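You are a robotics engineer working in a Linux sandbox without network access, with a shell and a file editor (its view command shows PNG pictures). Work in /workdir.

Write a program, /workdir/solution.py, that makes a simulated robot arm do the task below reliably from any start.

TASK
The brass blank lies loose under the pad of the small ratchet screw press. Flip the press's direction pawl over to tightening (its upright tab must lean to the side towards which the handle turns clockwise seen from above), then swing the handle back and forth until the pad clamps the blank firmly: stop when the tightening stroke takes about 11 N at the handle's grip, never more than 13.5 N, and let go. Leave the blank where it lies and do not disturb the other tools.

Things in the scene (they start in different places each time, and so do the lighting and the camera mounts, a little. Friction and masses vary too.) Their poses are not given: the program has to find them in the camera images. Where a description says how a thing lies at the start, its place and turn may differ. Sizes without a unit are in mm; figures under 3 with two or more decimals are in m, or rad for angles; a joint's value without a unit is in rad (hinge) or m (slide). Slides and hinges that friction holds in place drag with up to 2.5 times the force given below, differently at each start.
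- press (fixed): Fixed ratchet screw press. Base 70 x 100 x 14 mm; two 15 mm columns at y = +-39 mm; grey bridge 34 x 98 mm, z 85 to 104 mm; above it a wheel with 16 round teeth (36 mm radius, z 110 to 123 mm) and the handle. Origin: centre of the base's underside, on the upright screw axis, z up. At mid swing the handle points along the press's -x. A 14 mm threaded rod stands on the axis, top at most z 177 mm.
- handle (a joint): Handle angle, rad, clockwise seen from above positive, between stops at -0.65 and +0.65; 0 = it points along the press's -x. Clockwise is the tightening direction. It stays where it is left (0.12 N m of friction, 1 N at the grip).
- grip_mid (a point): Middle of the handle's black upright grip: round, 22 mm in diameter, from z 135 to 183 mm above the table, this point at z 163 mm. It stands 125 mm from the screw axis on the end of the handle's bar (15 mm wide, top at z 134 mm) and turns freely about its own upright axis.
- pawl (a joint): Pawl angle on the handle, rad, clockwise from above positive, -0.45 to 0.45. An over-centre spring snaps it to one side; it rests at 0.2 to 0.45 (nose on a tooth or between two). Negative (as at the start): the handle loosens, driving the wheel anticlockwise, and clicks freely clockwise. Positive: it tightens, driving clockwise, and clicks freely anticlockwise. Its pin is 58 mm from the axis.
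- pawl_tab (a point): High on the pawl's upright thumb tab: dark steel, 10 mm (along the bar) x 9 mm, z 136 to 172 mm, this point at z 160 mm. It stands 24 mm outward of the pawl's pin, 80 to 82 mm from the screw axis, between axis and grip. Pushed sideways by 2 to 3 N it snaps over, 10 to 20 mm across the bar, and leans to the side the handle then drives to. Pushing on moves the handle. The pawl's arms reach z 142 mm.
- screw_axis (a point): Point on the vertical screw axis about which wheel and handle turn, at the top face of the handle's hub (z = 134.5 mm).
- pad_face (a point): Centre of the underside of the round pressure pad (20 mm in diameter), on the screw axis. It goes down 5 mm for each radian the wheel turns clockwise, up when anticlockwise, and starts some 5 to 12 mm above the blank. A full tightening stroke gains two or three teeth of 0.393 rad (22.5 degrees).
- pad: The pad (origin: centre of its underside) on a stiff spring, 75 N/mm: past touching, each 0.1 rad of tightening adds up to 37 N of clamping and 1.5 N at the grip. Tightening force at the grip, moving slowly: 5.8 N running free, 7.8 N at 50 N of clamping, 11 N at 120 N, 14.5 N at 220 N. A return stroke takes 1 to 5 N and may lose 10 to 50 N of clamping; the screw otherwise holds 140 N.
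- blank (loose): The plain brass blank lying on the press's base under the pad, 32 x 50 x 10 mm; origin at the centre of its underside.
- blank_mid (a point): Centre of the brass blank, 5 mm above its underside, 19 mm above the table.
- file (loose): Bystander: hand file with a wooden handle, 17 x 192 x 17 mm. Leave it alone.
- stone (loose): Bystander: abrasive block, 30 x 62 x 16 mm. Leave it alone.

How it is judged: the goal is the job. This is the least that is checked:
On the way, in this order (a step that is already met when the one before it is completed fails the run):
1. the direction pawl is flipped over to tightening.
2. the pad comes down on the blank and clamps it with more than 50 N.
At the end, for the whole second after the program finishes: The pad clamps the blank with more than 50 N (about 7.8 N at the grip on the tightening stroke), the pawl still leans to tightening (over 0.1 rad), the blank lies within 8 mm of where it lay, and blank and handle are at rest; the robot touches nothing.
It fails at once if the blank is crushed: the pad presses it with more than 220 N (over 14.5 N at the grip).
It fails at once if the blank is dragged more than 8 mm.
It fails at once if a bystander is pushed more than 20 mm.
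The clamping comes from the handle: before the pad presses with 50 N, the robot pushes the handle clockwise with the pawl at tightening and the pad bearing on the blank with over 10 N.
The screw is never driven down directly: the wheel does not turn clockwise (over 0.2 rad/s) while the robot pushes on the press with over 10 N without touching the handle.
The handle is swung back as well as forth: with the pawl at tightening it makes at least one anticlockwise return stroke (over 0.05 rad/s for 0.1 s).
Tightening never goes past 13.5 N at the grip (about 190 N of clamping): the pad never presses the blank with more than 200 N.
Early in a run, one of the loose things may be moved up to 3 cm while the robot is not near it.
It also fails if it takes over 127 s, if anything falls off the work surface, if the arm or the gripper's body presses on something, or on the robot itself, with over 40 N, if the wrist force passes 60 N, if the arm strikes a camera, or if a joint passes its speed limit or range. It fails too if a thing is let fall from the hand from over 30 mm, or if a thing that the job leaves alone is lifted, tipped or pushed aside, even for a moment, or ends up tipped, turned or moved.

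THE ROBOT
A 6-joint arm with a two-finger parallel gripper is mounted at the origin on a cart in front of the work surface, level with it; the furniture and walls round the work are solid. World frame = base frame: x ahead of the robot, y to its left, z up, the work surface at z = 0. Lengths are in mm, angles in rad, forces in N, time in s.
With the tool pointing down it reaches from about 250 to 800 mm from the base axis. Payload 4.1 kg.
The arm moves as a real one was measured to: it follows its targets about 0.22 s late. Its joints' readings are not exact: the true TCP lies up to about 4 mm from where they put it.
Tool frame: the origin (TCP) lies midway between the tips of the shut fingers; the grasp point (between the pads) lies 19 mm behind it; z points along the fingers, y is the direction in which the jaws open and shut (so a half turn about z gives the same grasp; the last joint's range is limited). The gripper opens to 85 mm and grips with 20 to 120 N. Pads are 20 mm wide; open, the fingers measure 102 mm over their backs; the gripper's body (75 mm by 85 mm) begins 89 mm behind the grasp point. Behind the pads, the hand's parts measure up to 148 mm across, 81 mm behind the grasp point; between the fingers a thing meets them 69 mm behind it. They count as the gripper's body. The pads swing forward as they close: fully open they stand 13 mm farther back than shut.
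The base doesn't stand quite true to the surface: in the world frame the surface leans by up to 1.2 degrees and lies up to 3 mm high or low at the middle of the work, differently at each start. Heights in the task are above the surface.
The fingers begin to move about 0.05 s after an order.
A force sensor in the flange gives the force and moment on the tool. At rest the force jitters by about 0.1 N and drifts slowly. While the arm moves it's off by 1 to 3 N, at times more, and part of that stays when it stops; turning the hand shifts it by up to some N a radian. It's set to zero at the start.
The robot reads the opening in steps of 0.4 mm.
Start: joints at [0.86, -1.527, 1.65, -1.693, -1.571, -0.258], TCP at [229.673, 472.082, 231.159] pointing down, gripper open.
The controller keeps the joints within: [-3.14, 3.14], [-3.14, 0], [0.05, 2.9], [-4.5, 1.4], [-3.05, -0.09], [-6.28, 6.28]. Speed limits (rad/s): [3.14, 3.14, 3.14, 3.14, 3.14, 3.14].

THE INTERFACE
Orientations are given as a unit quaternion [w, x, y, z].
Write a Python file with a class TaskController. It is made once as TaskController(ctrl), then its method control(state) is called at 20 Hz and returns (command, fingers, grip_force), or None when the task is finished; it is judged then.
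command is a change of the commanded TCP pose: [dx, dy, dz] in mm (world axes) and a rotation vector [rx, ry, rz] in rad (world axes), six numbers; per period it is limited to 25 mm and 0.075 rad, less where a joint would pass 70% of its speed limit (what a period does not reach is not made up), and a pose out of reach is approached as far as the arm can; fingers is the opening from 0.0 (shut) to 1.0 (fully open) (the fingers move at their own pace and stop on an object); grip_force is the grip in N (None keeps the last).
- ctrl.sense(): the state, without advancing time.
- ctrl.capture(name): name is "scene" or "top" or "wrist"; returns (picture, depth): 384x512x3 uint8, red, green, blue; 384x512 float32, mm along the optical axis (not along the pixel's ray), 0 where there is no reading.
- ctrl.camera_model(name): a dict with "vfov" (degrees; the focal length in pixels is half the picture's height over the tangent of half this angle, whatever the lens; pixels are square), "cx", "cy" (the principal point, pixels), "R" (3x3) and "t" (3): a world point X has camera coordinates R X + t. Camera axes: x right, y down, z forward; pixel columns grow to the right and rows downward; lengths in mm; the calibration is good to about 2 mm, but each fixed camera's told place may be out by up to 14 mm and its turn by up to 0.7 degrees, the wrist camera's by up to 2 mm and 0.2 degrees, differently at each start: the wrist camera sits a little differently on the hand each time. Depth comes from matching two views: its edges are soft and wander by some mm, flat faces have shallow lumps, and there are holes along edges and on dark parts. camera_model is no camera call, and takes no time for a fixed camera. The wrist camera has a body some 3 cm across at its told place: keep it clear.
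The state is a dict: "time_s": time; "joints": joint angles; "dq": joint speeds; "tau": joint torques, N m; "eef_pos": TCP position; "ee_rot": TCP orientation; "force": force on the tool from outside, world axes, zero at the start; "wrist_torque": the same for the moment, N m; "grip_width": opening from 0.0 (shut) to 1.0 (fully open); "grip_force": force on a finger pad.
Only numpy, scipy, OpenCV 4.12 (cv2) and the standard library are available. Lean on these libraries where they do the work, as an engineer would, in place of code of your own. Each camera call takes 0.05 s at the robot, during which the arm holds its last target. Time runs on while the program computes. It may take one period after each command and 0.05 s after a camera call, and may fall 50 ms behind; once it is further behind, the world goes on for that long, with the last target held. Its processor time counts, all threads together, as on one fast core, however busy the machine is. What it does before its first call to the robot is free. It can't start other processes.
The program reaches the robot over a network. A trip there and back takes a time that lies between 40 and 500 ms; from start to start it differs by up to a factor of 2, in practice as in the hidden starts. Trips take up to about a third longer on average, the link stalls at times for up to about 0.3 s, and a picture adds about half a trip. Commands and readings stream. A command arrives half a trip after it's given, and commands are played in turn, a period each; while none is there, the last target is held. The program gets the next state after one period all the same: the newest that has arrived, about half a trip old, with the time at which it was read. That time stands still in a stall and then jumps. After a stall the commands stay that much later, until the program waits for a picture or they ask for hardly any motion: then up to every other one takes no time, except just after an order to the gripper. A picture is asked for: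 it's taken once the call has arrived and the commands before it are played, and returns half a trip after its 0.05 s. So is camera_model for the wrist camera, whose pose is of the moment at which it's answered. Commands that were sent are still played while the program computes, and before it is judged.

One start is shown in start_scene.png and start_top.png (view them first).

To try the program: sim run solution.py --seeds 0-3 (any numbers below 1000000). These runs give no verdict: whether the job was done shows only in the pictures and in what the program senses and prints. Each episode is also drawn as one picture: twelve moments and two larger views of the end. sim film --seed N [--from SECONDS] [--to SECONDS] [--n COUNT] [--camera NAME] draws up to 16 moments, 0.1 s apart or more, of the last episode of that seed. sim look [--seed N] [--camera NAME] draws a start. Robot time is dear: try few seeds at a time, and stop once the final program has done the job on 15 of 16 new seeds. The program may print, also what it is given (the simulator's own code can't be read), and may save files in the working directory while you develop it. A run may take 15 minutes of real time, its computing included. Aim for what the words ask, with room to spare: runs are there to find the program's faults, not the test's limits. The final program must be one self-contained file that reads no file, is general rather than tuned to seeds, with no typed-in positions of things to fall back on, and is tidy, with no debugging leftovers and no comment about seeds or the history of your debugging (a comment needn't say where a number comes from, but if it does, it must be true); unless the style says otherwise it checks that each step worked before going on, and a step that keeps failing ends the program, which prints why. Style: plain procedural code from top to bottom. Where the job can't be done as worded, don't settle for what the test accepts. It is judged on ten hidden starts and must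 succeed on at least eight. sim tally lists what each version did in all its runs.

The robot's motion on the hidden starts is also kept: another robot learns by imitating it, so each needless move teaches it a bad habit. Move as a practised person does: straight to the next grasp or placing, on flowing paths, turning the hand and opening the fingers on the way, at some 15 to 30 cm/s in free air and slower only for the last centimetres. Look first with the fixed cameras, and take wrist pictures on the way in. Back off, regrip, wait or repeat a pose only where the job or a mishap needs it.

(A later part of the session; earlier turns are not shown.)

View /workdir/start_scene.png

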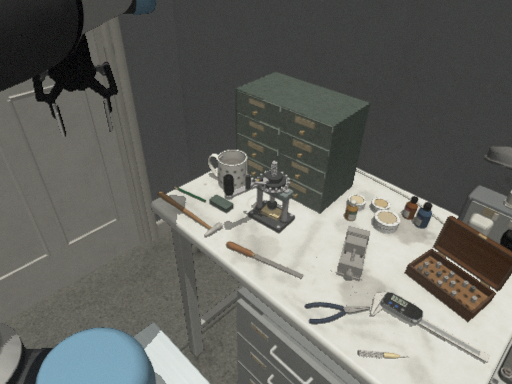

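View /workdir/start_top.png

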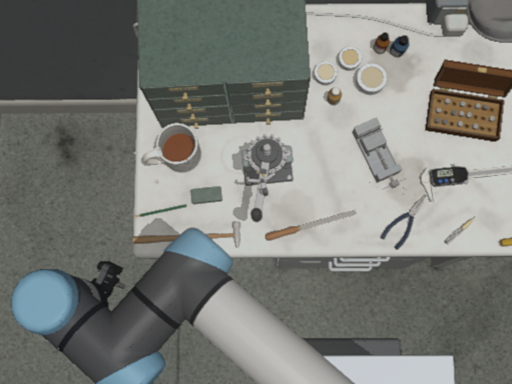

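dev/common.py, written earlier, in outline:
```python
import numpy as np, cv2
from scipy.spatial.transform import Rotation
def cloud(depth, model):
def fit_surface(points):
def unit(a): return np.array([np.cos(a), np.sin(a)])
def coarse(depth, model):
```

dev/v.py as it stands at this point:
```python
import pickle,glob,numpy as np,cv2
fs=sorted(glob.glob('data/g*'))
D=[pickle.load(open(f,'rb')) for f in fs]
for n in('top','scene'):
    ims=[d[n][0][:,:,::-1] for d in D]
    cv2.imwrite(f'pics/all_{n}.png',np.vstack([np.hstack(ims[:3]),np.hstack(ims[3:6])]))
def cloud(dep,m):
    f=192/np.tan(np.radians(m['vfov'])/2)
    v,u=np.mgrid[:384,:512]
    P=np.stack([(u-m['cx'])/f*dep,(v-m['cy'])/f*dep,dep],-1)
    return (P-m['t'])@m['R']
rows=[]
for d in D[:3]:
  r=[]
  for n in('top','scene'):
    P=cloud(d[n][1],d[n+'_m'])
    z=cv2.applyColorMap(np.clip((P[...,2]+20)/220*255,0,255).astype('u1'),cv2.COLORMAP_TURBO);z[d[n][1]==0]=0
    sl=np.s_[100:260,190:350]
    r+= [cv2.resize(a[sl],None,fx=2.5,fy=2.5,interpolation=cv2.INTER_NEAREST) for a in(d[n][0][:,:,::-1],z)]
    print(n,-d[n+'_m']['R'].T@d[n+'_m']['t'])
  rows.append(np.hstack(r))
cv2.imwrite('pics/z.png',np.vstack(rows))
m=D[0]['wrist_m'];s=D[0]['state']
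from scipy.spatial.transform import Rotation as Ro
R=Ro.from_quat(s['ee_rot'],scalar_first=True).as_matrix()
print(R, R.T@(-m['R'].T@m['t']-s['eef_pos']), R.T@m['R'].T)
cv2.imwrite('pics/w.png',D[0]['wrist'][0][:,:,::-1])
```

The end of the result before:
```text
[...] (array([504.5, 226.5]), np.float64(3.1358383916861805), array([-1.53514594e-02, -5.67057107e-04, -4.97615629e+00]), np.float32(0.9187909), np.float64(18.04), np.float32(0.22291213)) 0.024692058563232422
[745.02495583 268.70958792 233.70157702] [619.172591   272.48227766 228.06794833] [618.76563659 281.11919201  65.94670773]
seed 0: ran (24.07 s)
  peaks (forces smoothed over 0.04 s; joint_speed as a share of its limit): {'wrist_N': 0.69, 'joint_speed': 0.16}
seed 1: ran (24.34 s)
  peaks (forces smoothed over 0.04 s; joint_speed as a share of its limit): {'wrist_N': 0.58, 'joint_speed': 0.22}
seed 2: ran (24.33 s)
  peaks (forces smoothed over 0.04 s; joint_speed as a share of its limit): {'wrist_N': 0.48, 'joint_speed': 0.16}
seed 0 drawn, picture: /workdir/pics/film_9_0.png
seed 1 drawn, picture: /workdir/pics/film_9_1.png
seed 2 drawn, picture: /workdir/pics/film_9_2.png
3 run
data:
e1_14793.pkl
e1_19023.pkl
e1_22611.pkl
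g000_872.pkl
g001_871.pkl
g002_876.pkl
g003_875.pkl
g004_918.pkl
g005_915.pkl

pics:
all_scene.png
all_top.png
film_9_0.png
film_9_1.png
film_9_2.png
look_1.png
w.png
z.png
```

```bash
cd /workdir; cat > dev/plot.py <<'E'
import numpy as np,cv2
C=[(0,0,220),(0,150,0),(220,0,0),(0,0,0),(180,0,180),(0,160,200)]
def panel(x,ys,title,w=1500,h=250,dots=False):
    im=np.full((h,w,3),255,'u1'); x=np.asarray(x); ys=[np.asarray(y) for y in ys]
    lo=min(np.nanmin(y) for y in ys);hi=max(np.nanmax(y) for y in ys)+1e-6
    X=lambda v:(50+(v-x.min())/(np.ptp(x)+1e-9)*(w-60)); Y=lambda v:(h-20-(v-lo)/(hi-lo)*(h-35))
    def ticks(a,b,n):
        s=10**np.floor(np.log10((b-a)/n)); s*=min(k for k in(1,2,5,10) if (b-a)/(s*k)<=n); return np.arange(np.ceil(a/s)*s,b,s)
    for t in ticks(lo,hi,10): cv2.line(im,(50,int(Y(t))),(w,int(Y(t))),(220,)*3); cv2.putText(im,'%.3g'%round(t,6),(2,int(Y(t))+4),0,.4,(0,0,0))
    for t in ticks(x.min(),x.max(),w//60): cv2.line(im,(int(X(t)),0),(int(X(t)),h-20),(220,)*3); cv2.putText(im,'%.3g'%round(t,6),(int(X(t))-8,h-5),0,.4,(0,0,0))
    for y,c in zip(ys,C):
        k=np.isfinite(y); cv2.polylines(im,[np.c_[X(x[k]),Y(y[k])].astype(np.int32)],False,c,1,cv2.LINE_AA)
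    cv2.putText(im,title,(60,14),0,.5,(0,0,0)); return im
E
cat > dev/t2.py <<'E'
import sys;sys.path.insert(0,'dev')
from common import *;from plot import *
import pickle,glob
P=[];W=[]
for f in sorted(glob.glob('data/e1*')):
    L=pickle.load(open(f,'rb'));S=[s for s,c in L['log']]
    g=lambda k:np.array([s[k] for s in S]);t=g('time_s')
    P+=[panel(t,g('force').T,'force',h=200),panel(t,g('wrist_torque').T,'tq',h=130),panel(t,(g('eef_pos')-g('eef_pos')[-1]).clip(-120,120).T,'pos',h=100)]
    X=cloud(L['wrist'][1],L['wrist_m'])
    z=cv2.applyColorMap(np.clip((X[...,2]-80)/120*255,0,255).astype('u1'),cv2.COLORMAP_TURBO);z[L['wrist'][1]==0]=0
    W.append(cv2.resize(np.vstack([L['wrist'][0][:,100:400,::-1],z[:,100:400]]),None,fx=1.8,fy=1.8))
cv2.imwrite('pics/p.png',np.vstack(P));cv2.imwrite('pics/w.png',np.hstack(W))
E
python3 dev/t2.py
```

View /workdir/pics/p.png

View /workdir/pics/w.png

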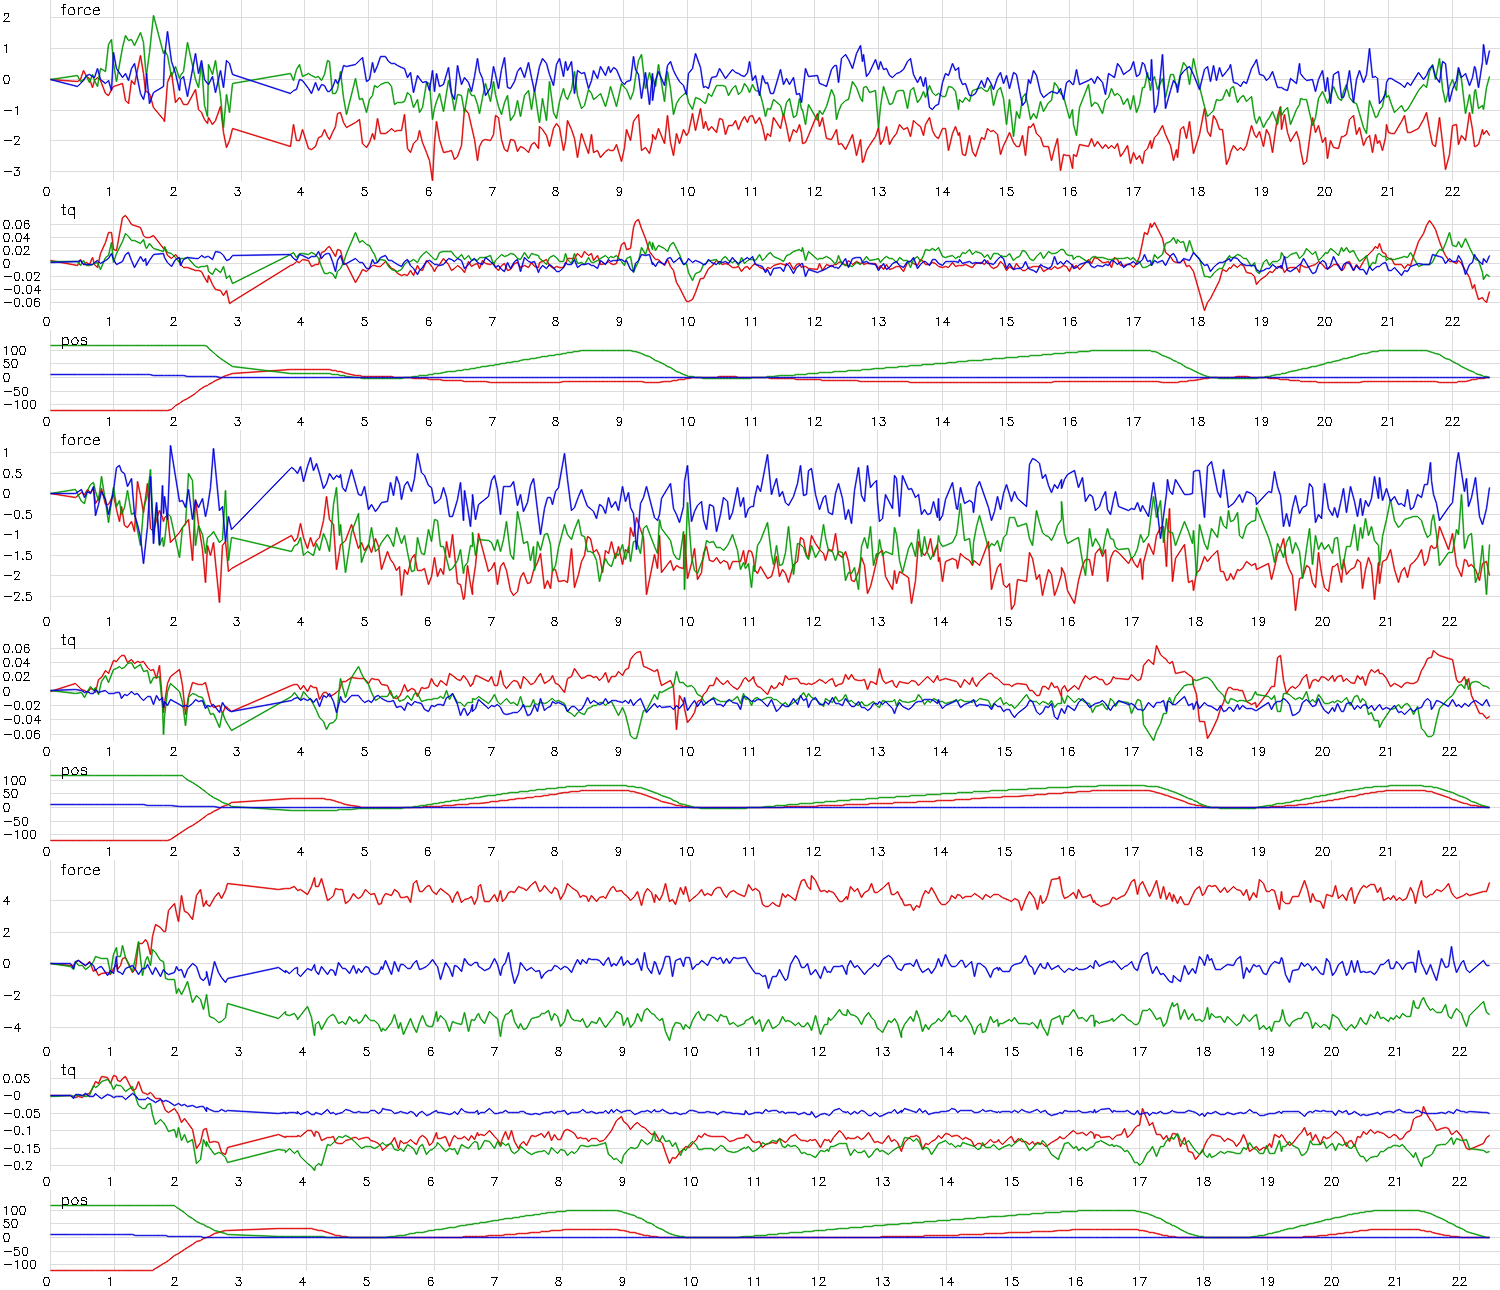

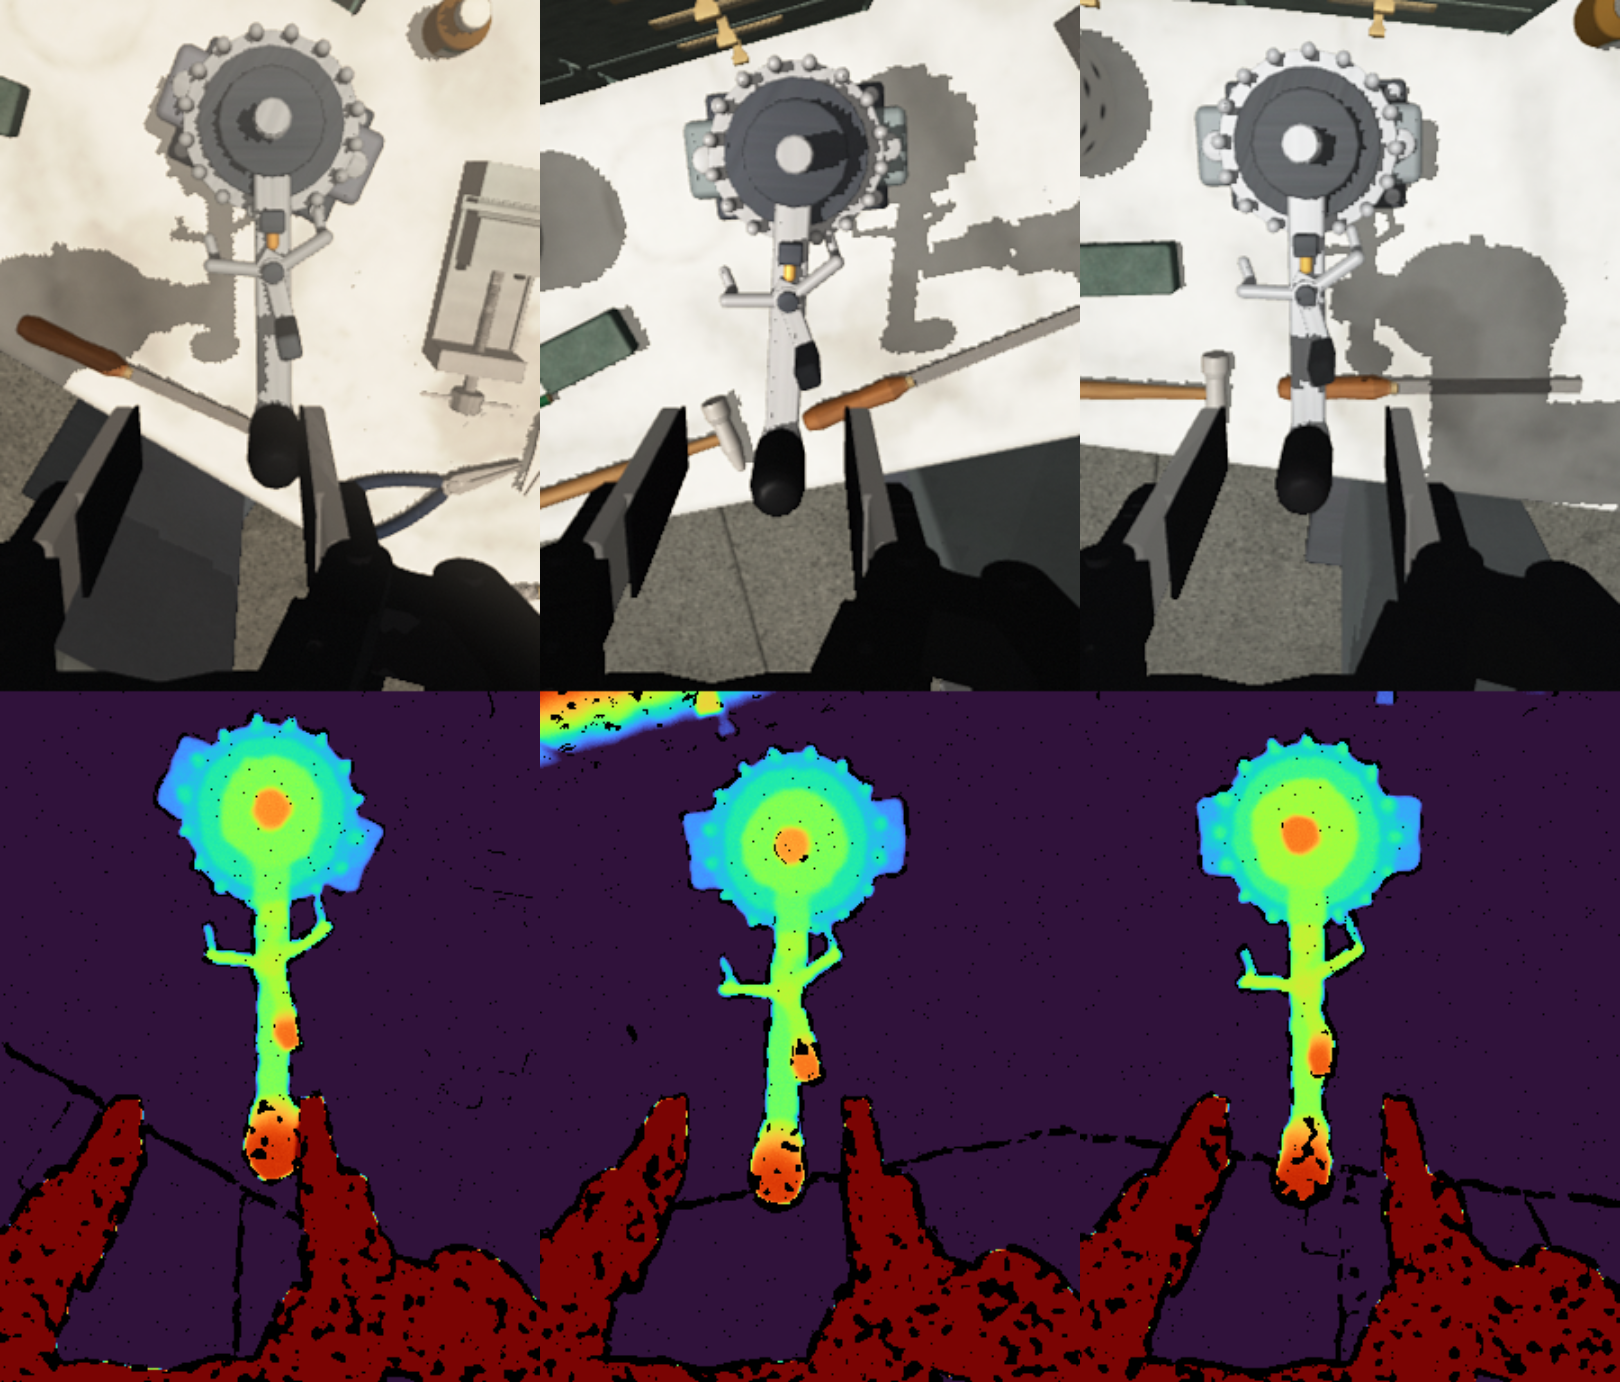

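```bash
cd /workdir; cat > dev/t3.py <<'E'
import sys;sys.path.insert(0,'dev')
from common import *
import pickle,glob
W=[]
for f in sorted(glob.glob('data/e1*')):
    L=pickle.load(open(f,'rb'));ax,a,pl=L['coarse']
    dep=L['wrist'][1];X=cloud(dep,L['wrist_m']);P=X[dep>0];plane=fit_surface(P)
    n=np.r_[-plane[:2],1];n/=np.linalg.norm(n)
    R=Rotation.align_vectors([n],[[0,0,1]])[0].as_matrix()
    o=np.r_[ax,plane@np.r_[ax,1]]
    Q=(P-o)@R; r=np.hypot(Q[:,0],Q[:,1]);h=Q[:,2]
    rod=Q[(r<30)&(h>155)];c=rod[:,:2].mean(0)
    print(f,plane,pl,'rod',c,np.median(rod[:,2]))
    Q[:,:2]-=c;r=np.hypot(Q[:,0],Q[:,1]);al=Q[:,:2]@unit(a);ac=Q[:,:2]@unit(a+np.pi/2)
    print(' hub',np.median(h[(r>11)&(r<17)]),'wheel',np.median(h[(r>24)&(r<30)]),'bridge',np.median(h[(r>42)&(r<48)&(h>90)&(h<112)]))
    for nm,m in dict(grip=(h>175)&(h<190)&(np.hypot(al-125,ac)<20),bar=(h>128)&(h<140)&(al>92)&(al<108),tab=(h>162)&(h<180)&(al>65)&(al<98)&(abs(ac)<22),hub=(h>129)&(h<140)&(r<25),hub2=(h>112)&(h<180)&(r<45)).items():
        print('  ',nm,m.sum(),al[m].mean().round(1),ac[m].mean().round(1),(al[m].min()+al[m].max())/2,(ac[m].min()+ac[m].max())/2,h[m].max().round(1))
    im=np.zeros((800,500,3),'u1');m=(h>80)&(h<190)&(abs(ac)<60)&(al>-55)&(al<142)
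    col=cv2.applyColorMap(((h[m]-80)/110*255).astype('u1')[:,None],cv2.COLORMAP_TURBO)[:,0]
    for k in np.argsort(h[m]): cv2.circle(im,(int(250+ac[m][k]*4),int(225+al[m][k]*4)),1,col[k].tolist(),-1) if 1 else 0
    for rr in(7,20,36):cv2.circle(im,(250,225),rr*4,(255,)*3)
    cv2.circle(im,(250,725),44,(255,)*3)
    W.append(im)
cv2.imwrite('pics/w.png',np.hstack(W))
E
python3 dev/t3.py
```

View /workdir/pics/w.png

```text
data/e1_14793.pkl [-1.90729540e-02 -1.21894699e-03  1.03457510e+01] [-0.01899697  0.00799626  1.0317022 ] rod [  5.92897271 -11.07825757] 166.95034105306226
 hub 135.68430298016267 wheel 122.5493738669183 bridge 103.53305649285882
   grip 536 121.4 0.6 121.39381762034448 0.008947338103896918 189.8
   bar 261 100.6 0.5 100.00272458881261 2.314635386405109 139.6
   tab 158 79.2 5.5 80.75866567430134 5.6832802978267365 173.5
   hub 2432 0.7 0.2 1.777642314794285 -0.05581307946754599 140.0
   hub2 7762 1.2 -0.1 2.913020120955732 0.46686809409361274 169.6
data/e1_19023.pkl [ 1.62968105e-03  1.22775746e-02 -3.92341874e+00] [0.00656156 0.01659388 3.38649217] rod [-11.45000612  -2.77957423] 165.40104710622842
 hub 135.96740974432487 wheel 122.76372960023828 bridge 103.86787825137101
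   grip 488 120.8 -6.3 123.46769948532707 -6.8266053184679265 185.1
   bar 267 100.4 -6.1 100.14914604902503 -29.06528441986288 139.0
   tab 180 79.9 4.8 81.61976984243671 4.422416094475715 174.2
   hub 2451 0.6 0.6 1.9779449901267068 0.43495757465441365 140.0
   hub2 7656 1.0 1.0 3.45688421942776 0.42780890840899133 168.6
data/e1_22611.pkl [-0.00357705  0.01341359  2.6568088 ] [-2.19603734e-03  1.24048926e-02  8.78095268e+00] rod [-7.91642683  4.70609593] 166.2977191039605
 hub 135.96508973063854 wheel 122.7748022765448 bridge 103.7687266560733
   grip 407 121.0 -0.9 123.8272507007778 -1.140016962798406 184.5
   bar 213 101.0 -2.3 99.94032975407593 -17.764842677167522 139.9
   tab 181 79.5 5.8 81.39097811397446 5.409440929560829 172.9
   hub 2542 0.6 0.2 1.9188721731659797 -0.339388713938396 140.0
   hub2 7934 0.9 0.4 3.33717231273776 -0.029022740600549213 168.6
```

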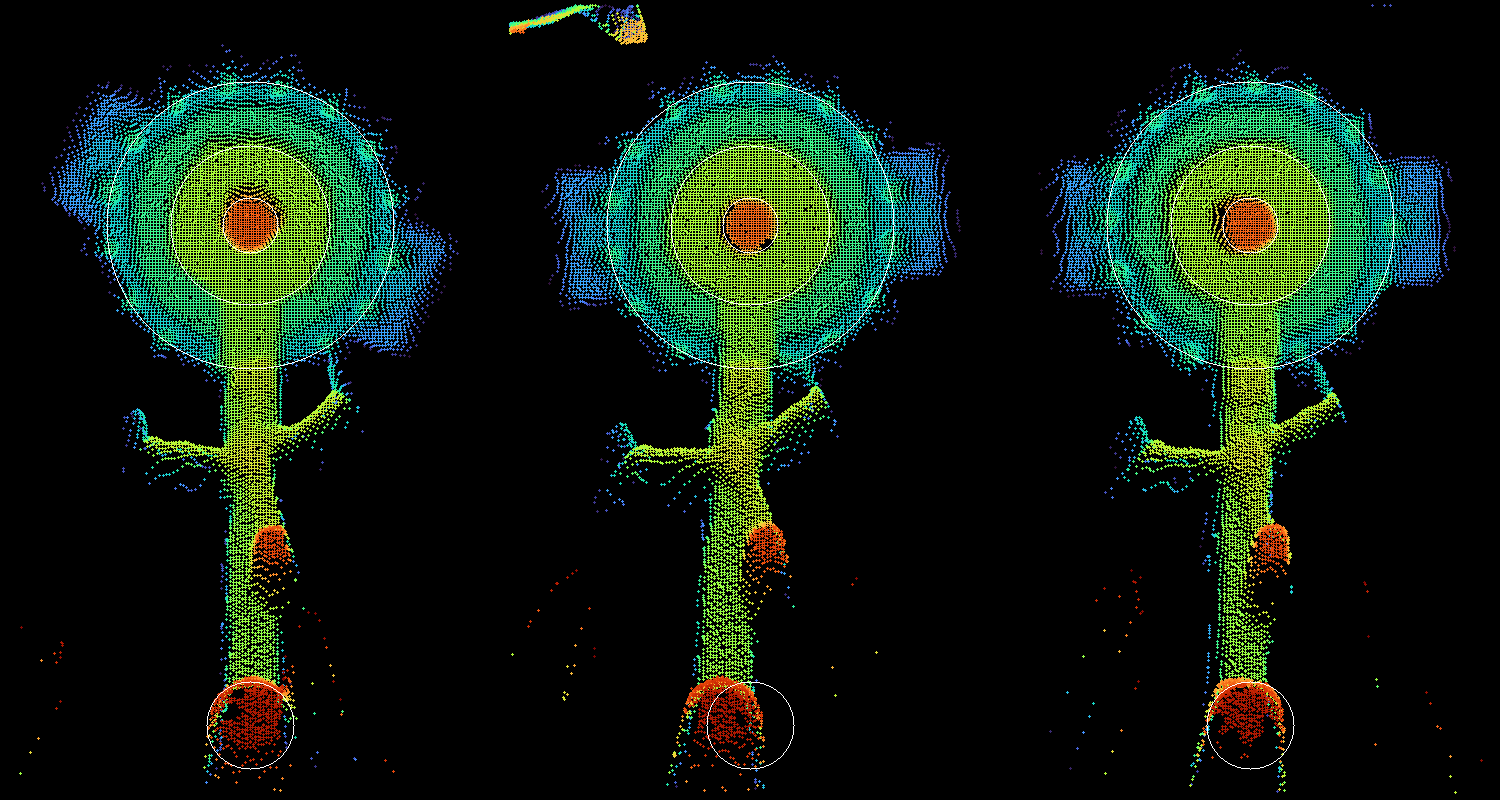

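```bash
cd /workdir; cat > solution.py <<'E'
"""Flip the ratchet press's pawl to tightening and pump the handle until the blank is clamped.

Lengths are in mm, angles in rad, forces in N. A "bearing" is a direction from the screw axis,
anticlockwise from the world's x, so a tightening stroke lowers the handle's bearing.
"""
from types import SimpleNamespace

import cv2
import numpy as np
from scipy.spatial.transform import Rotation

PERIOD = 0.05
FULL_OPENING = 85.0

# The press.
GRIP_RADIUS = 125.0
TAB_RADIUS = 81.0
TOOTH = np.pi / 8
STOP = 0.65

# The hand.
LOOK_HEIGHT = 220.0
WORK_HEIGHT = 150.0
OPENING = 48.0
GRIP_FORCE = 30.0

# The strokes.
TARGET_FORCE = 11.0
FREE_FORCE = 5.8
FORCE_PER_RAD = 15.0
STROKE_END = 0.48
RETURN_SWING = 2 * TOOTH + 0.17


class Failure(Exception):
    """A step did not work; the text says why."""


# ---------------------------------------------------------------- seeing

def unit(bearing):
    return np.array([np.cos(bearing), np.sin(bearing)])


def wrap(angle):
    return (angle + np.pi) % (2 * np.pi) - np.pi


def take_cloud(ctrl, camera):
    """Take a depth picture and return its points in the world frame."""
    depth = ctrl.capture(camera)[1]
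    model = ctrl.camera_model(camera)
    focal = depth.shape[0] / 2 / np.tan(np.radians(model["vfov"]) / 2)
    v, u = np.nonzero(depth)
    rays = np.c_[(u - model["cx"]) / focal, (v - model["cy"]) / focal, np.ones(len(u))]
    return (rays * depth[v, u, None] - model["t"]) @ model["R"]


def fit_surface(points):
    """The work surface as (a, b, c) in z = a x + b y + c."""
    near = points[np.abs(points[:, 2]) < 40][::7]
    design = np.c_[near[:, :2], np.ones(len(near))]
    plane = np.array([0, 0, np.median(near[:, 2])])
    for band in (15, 8, 5, 4):
        on = np.abs(near[:, 2] - design @ plane) < band
        plane = np.linalg.lstsq(design[on], near[on, 2], rcond=None)[0]
    return plane


def press_frame(plane, axis_xy):
    """A frame that stands square on the surface at the screw axis."""
    tilt = Rotation.align_vectors([np.r_[-plane[:2], 1]], [[0, 0, 1]])[0]
    return SimpleNamespace(origin=np.r_[axis_xy, plane @ np.r_[axis_xy, 1]], tilt=tilt)


def to_press(press, points):
    return press.tilt.apply(points - press.origin, inverse=True)


def to_world(press, bearing, along, across, height):
    """The point `along` a bearing from the axis and `across` to its anticlockwise side."""
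    flat = along * unit(bearing) + across * unit(bearing + np.pi / 2)
    return press.origin + press.tilt.apply(np.r_[flat, height])


def find_bar(local):
    """The bearing on which most points at the handle's height line up."""
    radius = np.hypot(local[:, 0], local[:, 1])
    flat = local[(radius > 60) & (radius < 140) & (local[:, 2] > 110) & (local[:, 2] < 195), :2]
    bearings = np.arange(0, 2 * np.pi, 0.03)
    along, across = flat @ unit(bearings), flat @ unit(bearings + np.pi / 2)
    on_ray = (along > 0) & (np.abs(across) < 9)
    length = np.array([5 * len(np.unique(a[on] // 5)) for a, on in zip(along.T, on_ray.T)])
    best = np.argmax(length + on_ray.sum(axis=0) / 10)
    if length[best] < 55:
        return None
    x, y = flat[(along[:, best] > 0) & (np.abs(across[:, best]) < 16)].mean(axis=0)
    return np.arctan2(y, x)


def find_press(points):
    """Rough place of the press from above: a free-standing disc at the wheel's height, with a bar."""
    plane = fit_surface(points)
    height = points[:, 2] - points[:, :2] @ plane[:2] - plane[2]
    cell = 3.0
    edges = np.arange(-900, 900, cell)
    head = points[(height > 105) & (height < 185)]
    filled = np.histogram2d(head[:, 0], head[:, 1], [edges, edges])[0] > 0
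    radius = cell * np.hypot(*(np.indices((45, 45)) - 22))
    disc, ring = radius < 34, (radius > 44) & (radius < 62)
    score = cv2.filter2D(filled.astype(np.float32), -1, disc / disc.sum() - ring / ring.sum())
    if score.max() < 0.5:
        return None
    peak = np.array(np.unravel_index(score.argmax(), score.shape))
    press = press_frame(plane, edges[peak] + cell / 2)
    press.handle = find_bar(to_press(press, points[height > 100]))
    return None if press.handle is None else press


def measure_handle(press, points):
    """The handle's bearing, and how far the tab stands to the anticlockwise side of the bar."""
    local = to_press(press, points[points[:, 2] > 100])
    height = local[:, 2]
    bearing = press.handle
    for half_width in (24, 14, 12):
        along, across = local[:, :2] @ unit(bearing), local[:, :2] @ unit(bearing + np.pi / 2)
        bar = (along > 92) & (along < 110) & (np.abs(across) < half_width) & (np.abs(height - 134) < 6)
        if bar.sum() < 30:
            return None
        bearing += np.median(across[bar] / along[bar])
    along, across = local[:, :2] @ unit(bearing), local[:, :2] @ unit(bearing + np.pi / 2)
    tab = (np.abs(along - TAB_RADIUS) < 12) & (np.abs(across) < 18) & (np.abs(height - 170) < 8)
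    if tab.sum() < 20:
        return None
    return bearing, np.median(across[tab])


def measure_press(rough, points):
    """Exact place of the press from the wrist: rod for the axis, bridge for the middle of the swing."""
    press = press_frame(fit_surface(points), rough.origin[:2])
    local = to_press(press, points[points[:, 2] > 80])
    height = local[:, 2]
    centre = np.zeros(2)
    for reach in (35, 12):
        rod = (np.hypot(*(local[:, :2] - centre).T) < reach) & (height > 150) & (height < 182)
        if rod.sum() < 50:
            return None
        centre = np.median(local[rod, :2], axis=0)
    press.origin = press.origin + press.tilt.apply(np.r_[centre, 0])

    flat = local[:, :2] - centre
    radius = np.hypot(*flat.T)
    ends = flat[(radius > 43) & (radius < 51) & (np.abs(height - 104) < 2.5)]
    if len(ends) < 100:
        return None
    bridge = np.angle(np.sum((ends[:, 0] + 1j * ends[:, 1]) ** 2)) / 2
    press.mid = rough.handle + wrap(2 * (bridge + np.pi / 2 - rough.handle)) / 2

    press.handle = rough.handle
    seen = measure_handle(press, points)
    if seen is None:
        return None
    press.handle, press.tab = seen
    return press


# ---------------------------------------------------------------- moving

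def step(arm, position, rotation=None):
    """Command one period's move, and log the state that comes back."""
    rotation = arm.rotation if rotation is None else rotation
    command = np.r_[position - arm.position, (rotation * arm.rotation.inv()).as_rotvec()]
    arm.position, arm.rotation = position, rotation
    state = yield command, arm.opening / FULL_OPENING, GRIP_FORCE
    if state["time_s"] > arm.log[-1]["time_s"]:
        arm.log.append(state)


def hold(arm, seconds):
    for _ in range(round(seconds / PERIOD)):
        yield from step(arm, arm.position)


def ease(seconds):
    """Shares of a move from rest to rest, one for each period."""
    count = max(int(np.ceil(seconds / PERIOD)), 2)
    return (1 - np.cos(np.pi * np.arange(1, count + 1) / count)) / 2


def glide(arm, corners, speed, rotation=None):
    """Move to the last corner on a Bezier curve that rounds off the others, at a mean speed."""
    corners = np.array([arm.position, *corners])
    start = arm.rotation
    turn = np.zeros(3) if rotation is None else (rotation * start.inv()).as_rotvec()
    length = np.linalg.norm(np.diff(corners, axis=0), axis=1).sum()
    for share in ease(max(length / speed, np.linalg.norm(turn) / 0.9, 0.3)):
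        curve = corners
        while len(curve) > 1:
            curve = (1 - share) * curve[:-1] + share * curve[1:]
        yield from step(arm, curve[0], Rotation.from_rotvec(share * turn) * start)


def facing(press):
    """Hand down, jaws across the bar, wrist camera on the side of the screw."""
    return press.tilt * Rotation.from_euler("xz", [np.pi, press.handle + np.pi])


def bearing_of(press, position):
    x, y, _ = to_press(press, position)
    return press.mid + wrap(np.arctan2(y, x) - press.mid)


def handle_load(arm, press, count):
    """Mean handle angle and mean clockwise force on the grip over the last few readings."""
    angles, forces = [], []
    for state in arm.log[-count:]:
        bearing = bearing_of(press, state["eef_pos"])
        angles.append(press.mid - bearing)
        forces.append((state["force"] - arm.zero)[:2] @ unit(bearing + np.pi / 2))
    return np.mean(angles), np.mean(forces)


def swing_to(arm, press, angle):
    press.handle = press.mid - angle
    yield from step(arm, to_world(press, press.handle, GRIP_RADIUS, 0, WORK_HEIGHT))


# ---------------------------------------------------------------- the job

def job(ctrl):
    state = ctrl.sense()
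    arm = SimpleNamespace(position=np.array(state["eef_pos"]), opening=OPENING, log=[state],
                          rotation=Rotation.from_quat(state["ee_rot"], scalar_first=True))
    rough = find_press(take_cloud(ctrl, "top"))
    yield from glide(arm, [to_world(rough, rough.handle, 90, 0, LOOK_HEIGHT)], 200, facing(rough))
    yield from hold(arm, 0.3)
    press = measure_press(rough, take_cloud(ctrl, "wrist"))
    print("start", press.origin, press.mid, press.mid - press.handle, press.tab)

    first = len(arm.log)
    beside = press.tab + 12 - OPENING / 2
    yield from glide(arm, [to_world(press, press.handle, TAB_RADIUS, beside, h) for h in (200, WORK_HEIGHT)], 120, facing(press))
    arm.zero = np.mean([s["force"] for s in arm.log[first:]], axis=0)
    yield from glide(arm, [to_world(press, press.handle, TAB_RADIUS, -4 - OPENING / 2, WORK_HEIGHT)], 15)
    yield from hold(arm, 0.3)
    press.handle -= 0.04
    yield from glide(arm, [to_world(press, press.handle, r, 0, WORK_HEIGHT) for r in (TAB_RADIUS, TAB_RADIUS, GRIP_RADIUS)], 90)
    yield from hold(arm, 0.3)
    seen = measure_handle(press, take_cloud(ctrl, "wrist"))
    print("after", press.mid - seen[0], seen[1])
    press.handle = seen[0]
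    yield from glide(arm, [to_world(press, press.handle, GRIP_RADIUS, 0, WORK_HEIGHT)], 90)
    arm.opening = 0
    yield from hold(arm, 1.0)

    floor = FREE_FORCE
    for stroke in range(6):
        angle = press.mid - press.handle
        speed = 0
        while angle < STROKE_END:
            seen_angle, force = handle_load(arm, press, 5)
            goal = seen_angle + (TARGET_FORCE - max(force, floor)) / FORCE_PER_RAD
            if goal < angle and force > 9.5:
                break
            speed = min(speed + 0.1, 0.5, max(3 * (min(goal, STROKE_END) - angle), 0.08))
            angle += speed * PERIOD
            yield from swing_to(arm, press, angle)
        yield from hold(arm, 0.6)
        floor = max(floor, force)
        print("stroke", angle, force, handle_load(arm, press, 3))
        if angle < STROKE_END:
            break
        for share in ease(1.0):
            yield from swing_to(arm, press, angle - share * RETURN_SWING)
    yield from hold(arm, 1.0)
    arm.opening = OPENING
    yield from hold(arm, 0.5)
    yield from glide(arm, [arm.position + [0, 0, 70]], 120)
    yield from hold(arm, 0.4)
    take_cloud(ctrl, "wrist")


class TaskController:
    def __init__(self, ctrl):
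        self.steps = job(ctrl)
        self.started = False

    def control(self, state):
        try:
            order = self.steps.send(state if self.started else None)
        except StopIteration:
            return None
        except Failure as why:
            print("Stopped:", why)
            return None
        self.started = True
        return order
E
cat > dev/wrap.py <<'E'

import pickle as _pk, os as _os, sys as _sys
_Base=TaskController
class _C:
    def __init__(s,c,L): s.c=c;s.L=L
    def sense(s): return s.c.sense()
    def capture(s,n):
        r=s.c.capture(n); s.L['pics'].append([n,r,None,s.c.sense()]); return r
    def camera_model(s,n):
        m=s.c.camera_model(n)
        if s.L['pics']: s.L['pics'][-1][2]=m
        return m
_mp=measure_press
_P=[]
def measure_press(*a):
    p=_mp(*a); _P.append(p); return p
class TaskController(_Base):
    def __init__(s,c):
        s.L={'log':[],'pics':[]}; s._c=_C(c,s.L); super().__init__(s._c)
    def control(s,st):
        try: o=super().control(st)
        except Exception:
            import traceback; print(traceback.format_exc()); o=None
        if o is None:
            print('end t',st['time_s'])
            s._c.capture('wrist'); s._c.camera_model('wrist')
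            s.L['press']=_P[-1] if _P else None
            nm='/workdir/data/r_%d_%d.pkl'%(len(_os.listdir('/workdir/data')),_os.getpid()); print(nm)
            _pk.dump(s.L,open(nm,'wb'))
        else: s.L['log'].append((st,o))
        return o
E
cat > dev/go.sh <<'E'
cd /workdir; mkdir -p old; mv data/r_* old/ 2>/dev/null; cat solution.py dev/wrap.py > dev/logged.py; sim run dev/logged.py --seeds $1
E
cat > dev/t4.py <<'E'
import sys;sys.path[:0]=['dev','.']
from solution import *;from plot import *
import pickle,glob
P=[];W=[]
for f in (sys.argv[1:] or sorted(glob.glob('data/r_*'))):
    L=pickle.load(open(f,'rb'));S=[s for s,c in L['log']];p=L['press']
    g=lambda k:np.array([s[k] for s in S]);t=g('time_s')
    t0=[q[3]['time_s'] for q in L['pics'] if q[0]=='wrist'][0]
    k=t>t0-.05; i0=np.argmax(k)
    F=g('force');T=g('wrist_torque');F=F-F[i0:i0+14].mean(0);T=T-T[i0:i0+14].mean(0)
    b=np.array([bearing_of(p,x) for x in g('eef_pos')])
    ft=(F[:,:2]*unit(b+np.pi/2).T).sum(1);fr=(F[:,:2]*unit(b).T).sum(1)
    tt=(T[:,:2]*unit(b).T).sum(1)/.19
    P+=[panel(t[k],[ft[k],fr[k],F[k,2],10*(p.mid-b[k]),tt[k],g('grip_width')[k]*8.5],f+' tang(r) rad(g) z(b) angle*10(k) torque(m) width',h=400)]
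    W.append(np.hstack([q[1][0][:,:,::-1] for q in L['pics'] if q[0]=='wrist'][:2]+[L['pics'][-1][1][0][:,:,::-1]]))
cv2.imwrite('pics/p.png',np.vstack(P));cv2.imwrite('pics/w.png',np.vstack(W))
E
bash dev/go.sh 0-2; python3 dev/t4.py
```

View /workdir/pics/p.png

View /workdir/pics/w.png

```text
seed 0: ran (26.38 s)
  peaks (forces smoothed over 0.04 s; joint_speed as a share of its limit): {'wrist_N': 24.25, 'joint_speed': 0.2}
  printed:
    start [554.23916807 224.84986381   3.7404338 ] -2.9681790581662595 0.048821350151563525 7.449124367828934
    after 0.0680751763437284 -6.320224550446393
    stroke 0.48081355284256977 6.233842612642547 (np.float64(0.47552166981019006), np.float64(6.814644561594503))
    stroke 0.4838112883044979 7.29931988190649 (np.float64(0.47836218369371625), np.float64(6.577929787859408))
    stroke 0.3758991269239374 9.571062643032393 (np.float64(0.3663499888710901), np.float64(10.63784043656883))
    end t 23.5
    /workdir/data/r_10_1144.pkl
seed 1: ran (29.79 s)
  peaks (forces smoothed over 0.04 s; joint_speed as a share of its limit): {'wrist_N': 31.69, 'joint_speed': 0.22}
  printed:
    start [ 5.49305382e+02  1.32146067e+02 -2.24197512e-01] -2.99545296704684 -0.4395567506509712 5.884797227046171
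    after -0.4260992863040838 -10.675863893205705
    stroke 0.4801459713488938 7.173680728345765 (np.float64(0.4676738940769904), np.float64(7.1831127835239075))
    stroke 0.48043045947439883 7.876653370457237 (np.float64(0.47114051624345876), np.float64(7.905789091295788))
    stroke -0.08528126370670941 9.53006689412068 (np.float64(-0.10830930638500735), np.float64(10.658208158383097))
    end t 26.4583
    /workdir/data/r_11_1146.pkl
seed 2: ran (27.38 s)
  peaks (forces smoothed over 0.04 s; joint_speed as a share of its limit): {'wrist_N': 19.11, 'joint_speed': 0.2}
  printed:
    start [561.94293862 181.36538893  -0.78891146] 2.9967572840351018 0.13486630611800132 9.622549910725386
    after 0.1630951968923049 -5.48131703341131
    stroke 0.48025318995282223 1.4921994513435588 (np.float64(0.4696054415994572), np.float64(7.016450140150205))
    stroke 0.4815967557781001 6.4876178254159385 (np.float64(0.47268734743029556), np.float64(6.27387064187542))
    stroke 0.38640820091938194 9.517471091203591 (np.float64(0.3720985559620691), np.float64(10.862835592943062))
    end t 24.1
    /workdir/data/r_9_1149.pkl
seed 0 drawn, picture: /workdir/pics/film_12_0.png
seed 1 drawn, picture: /workdir/pics/film_12_1.png
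seed 2 drawn, picture: /workdir/pics/film_12_2.png
3 run
```

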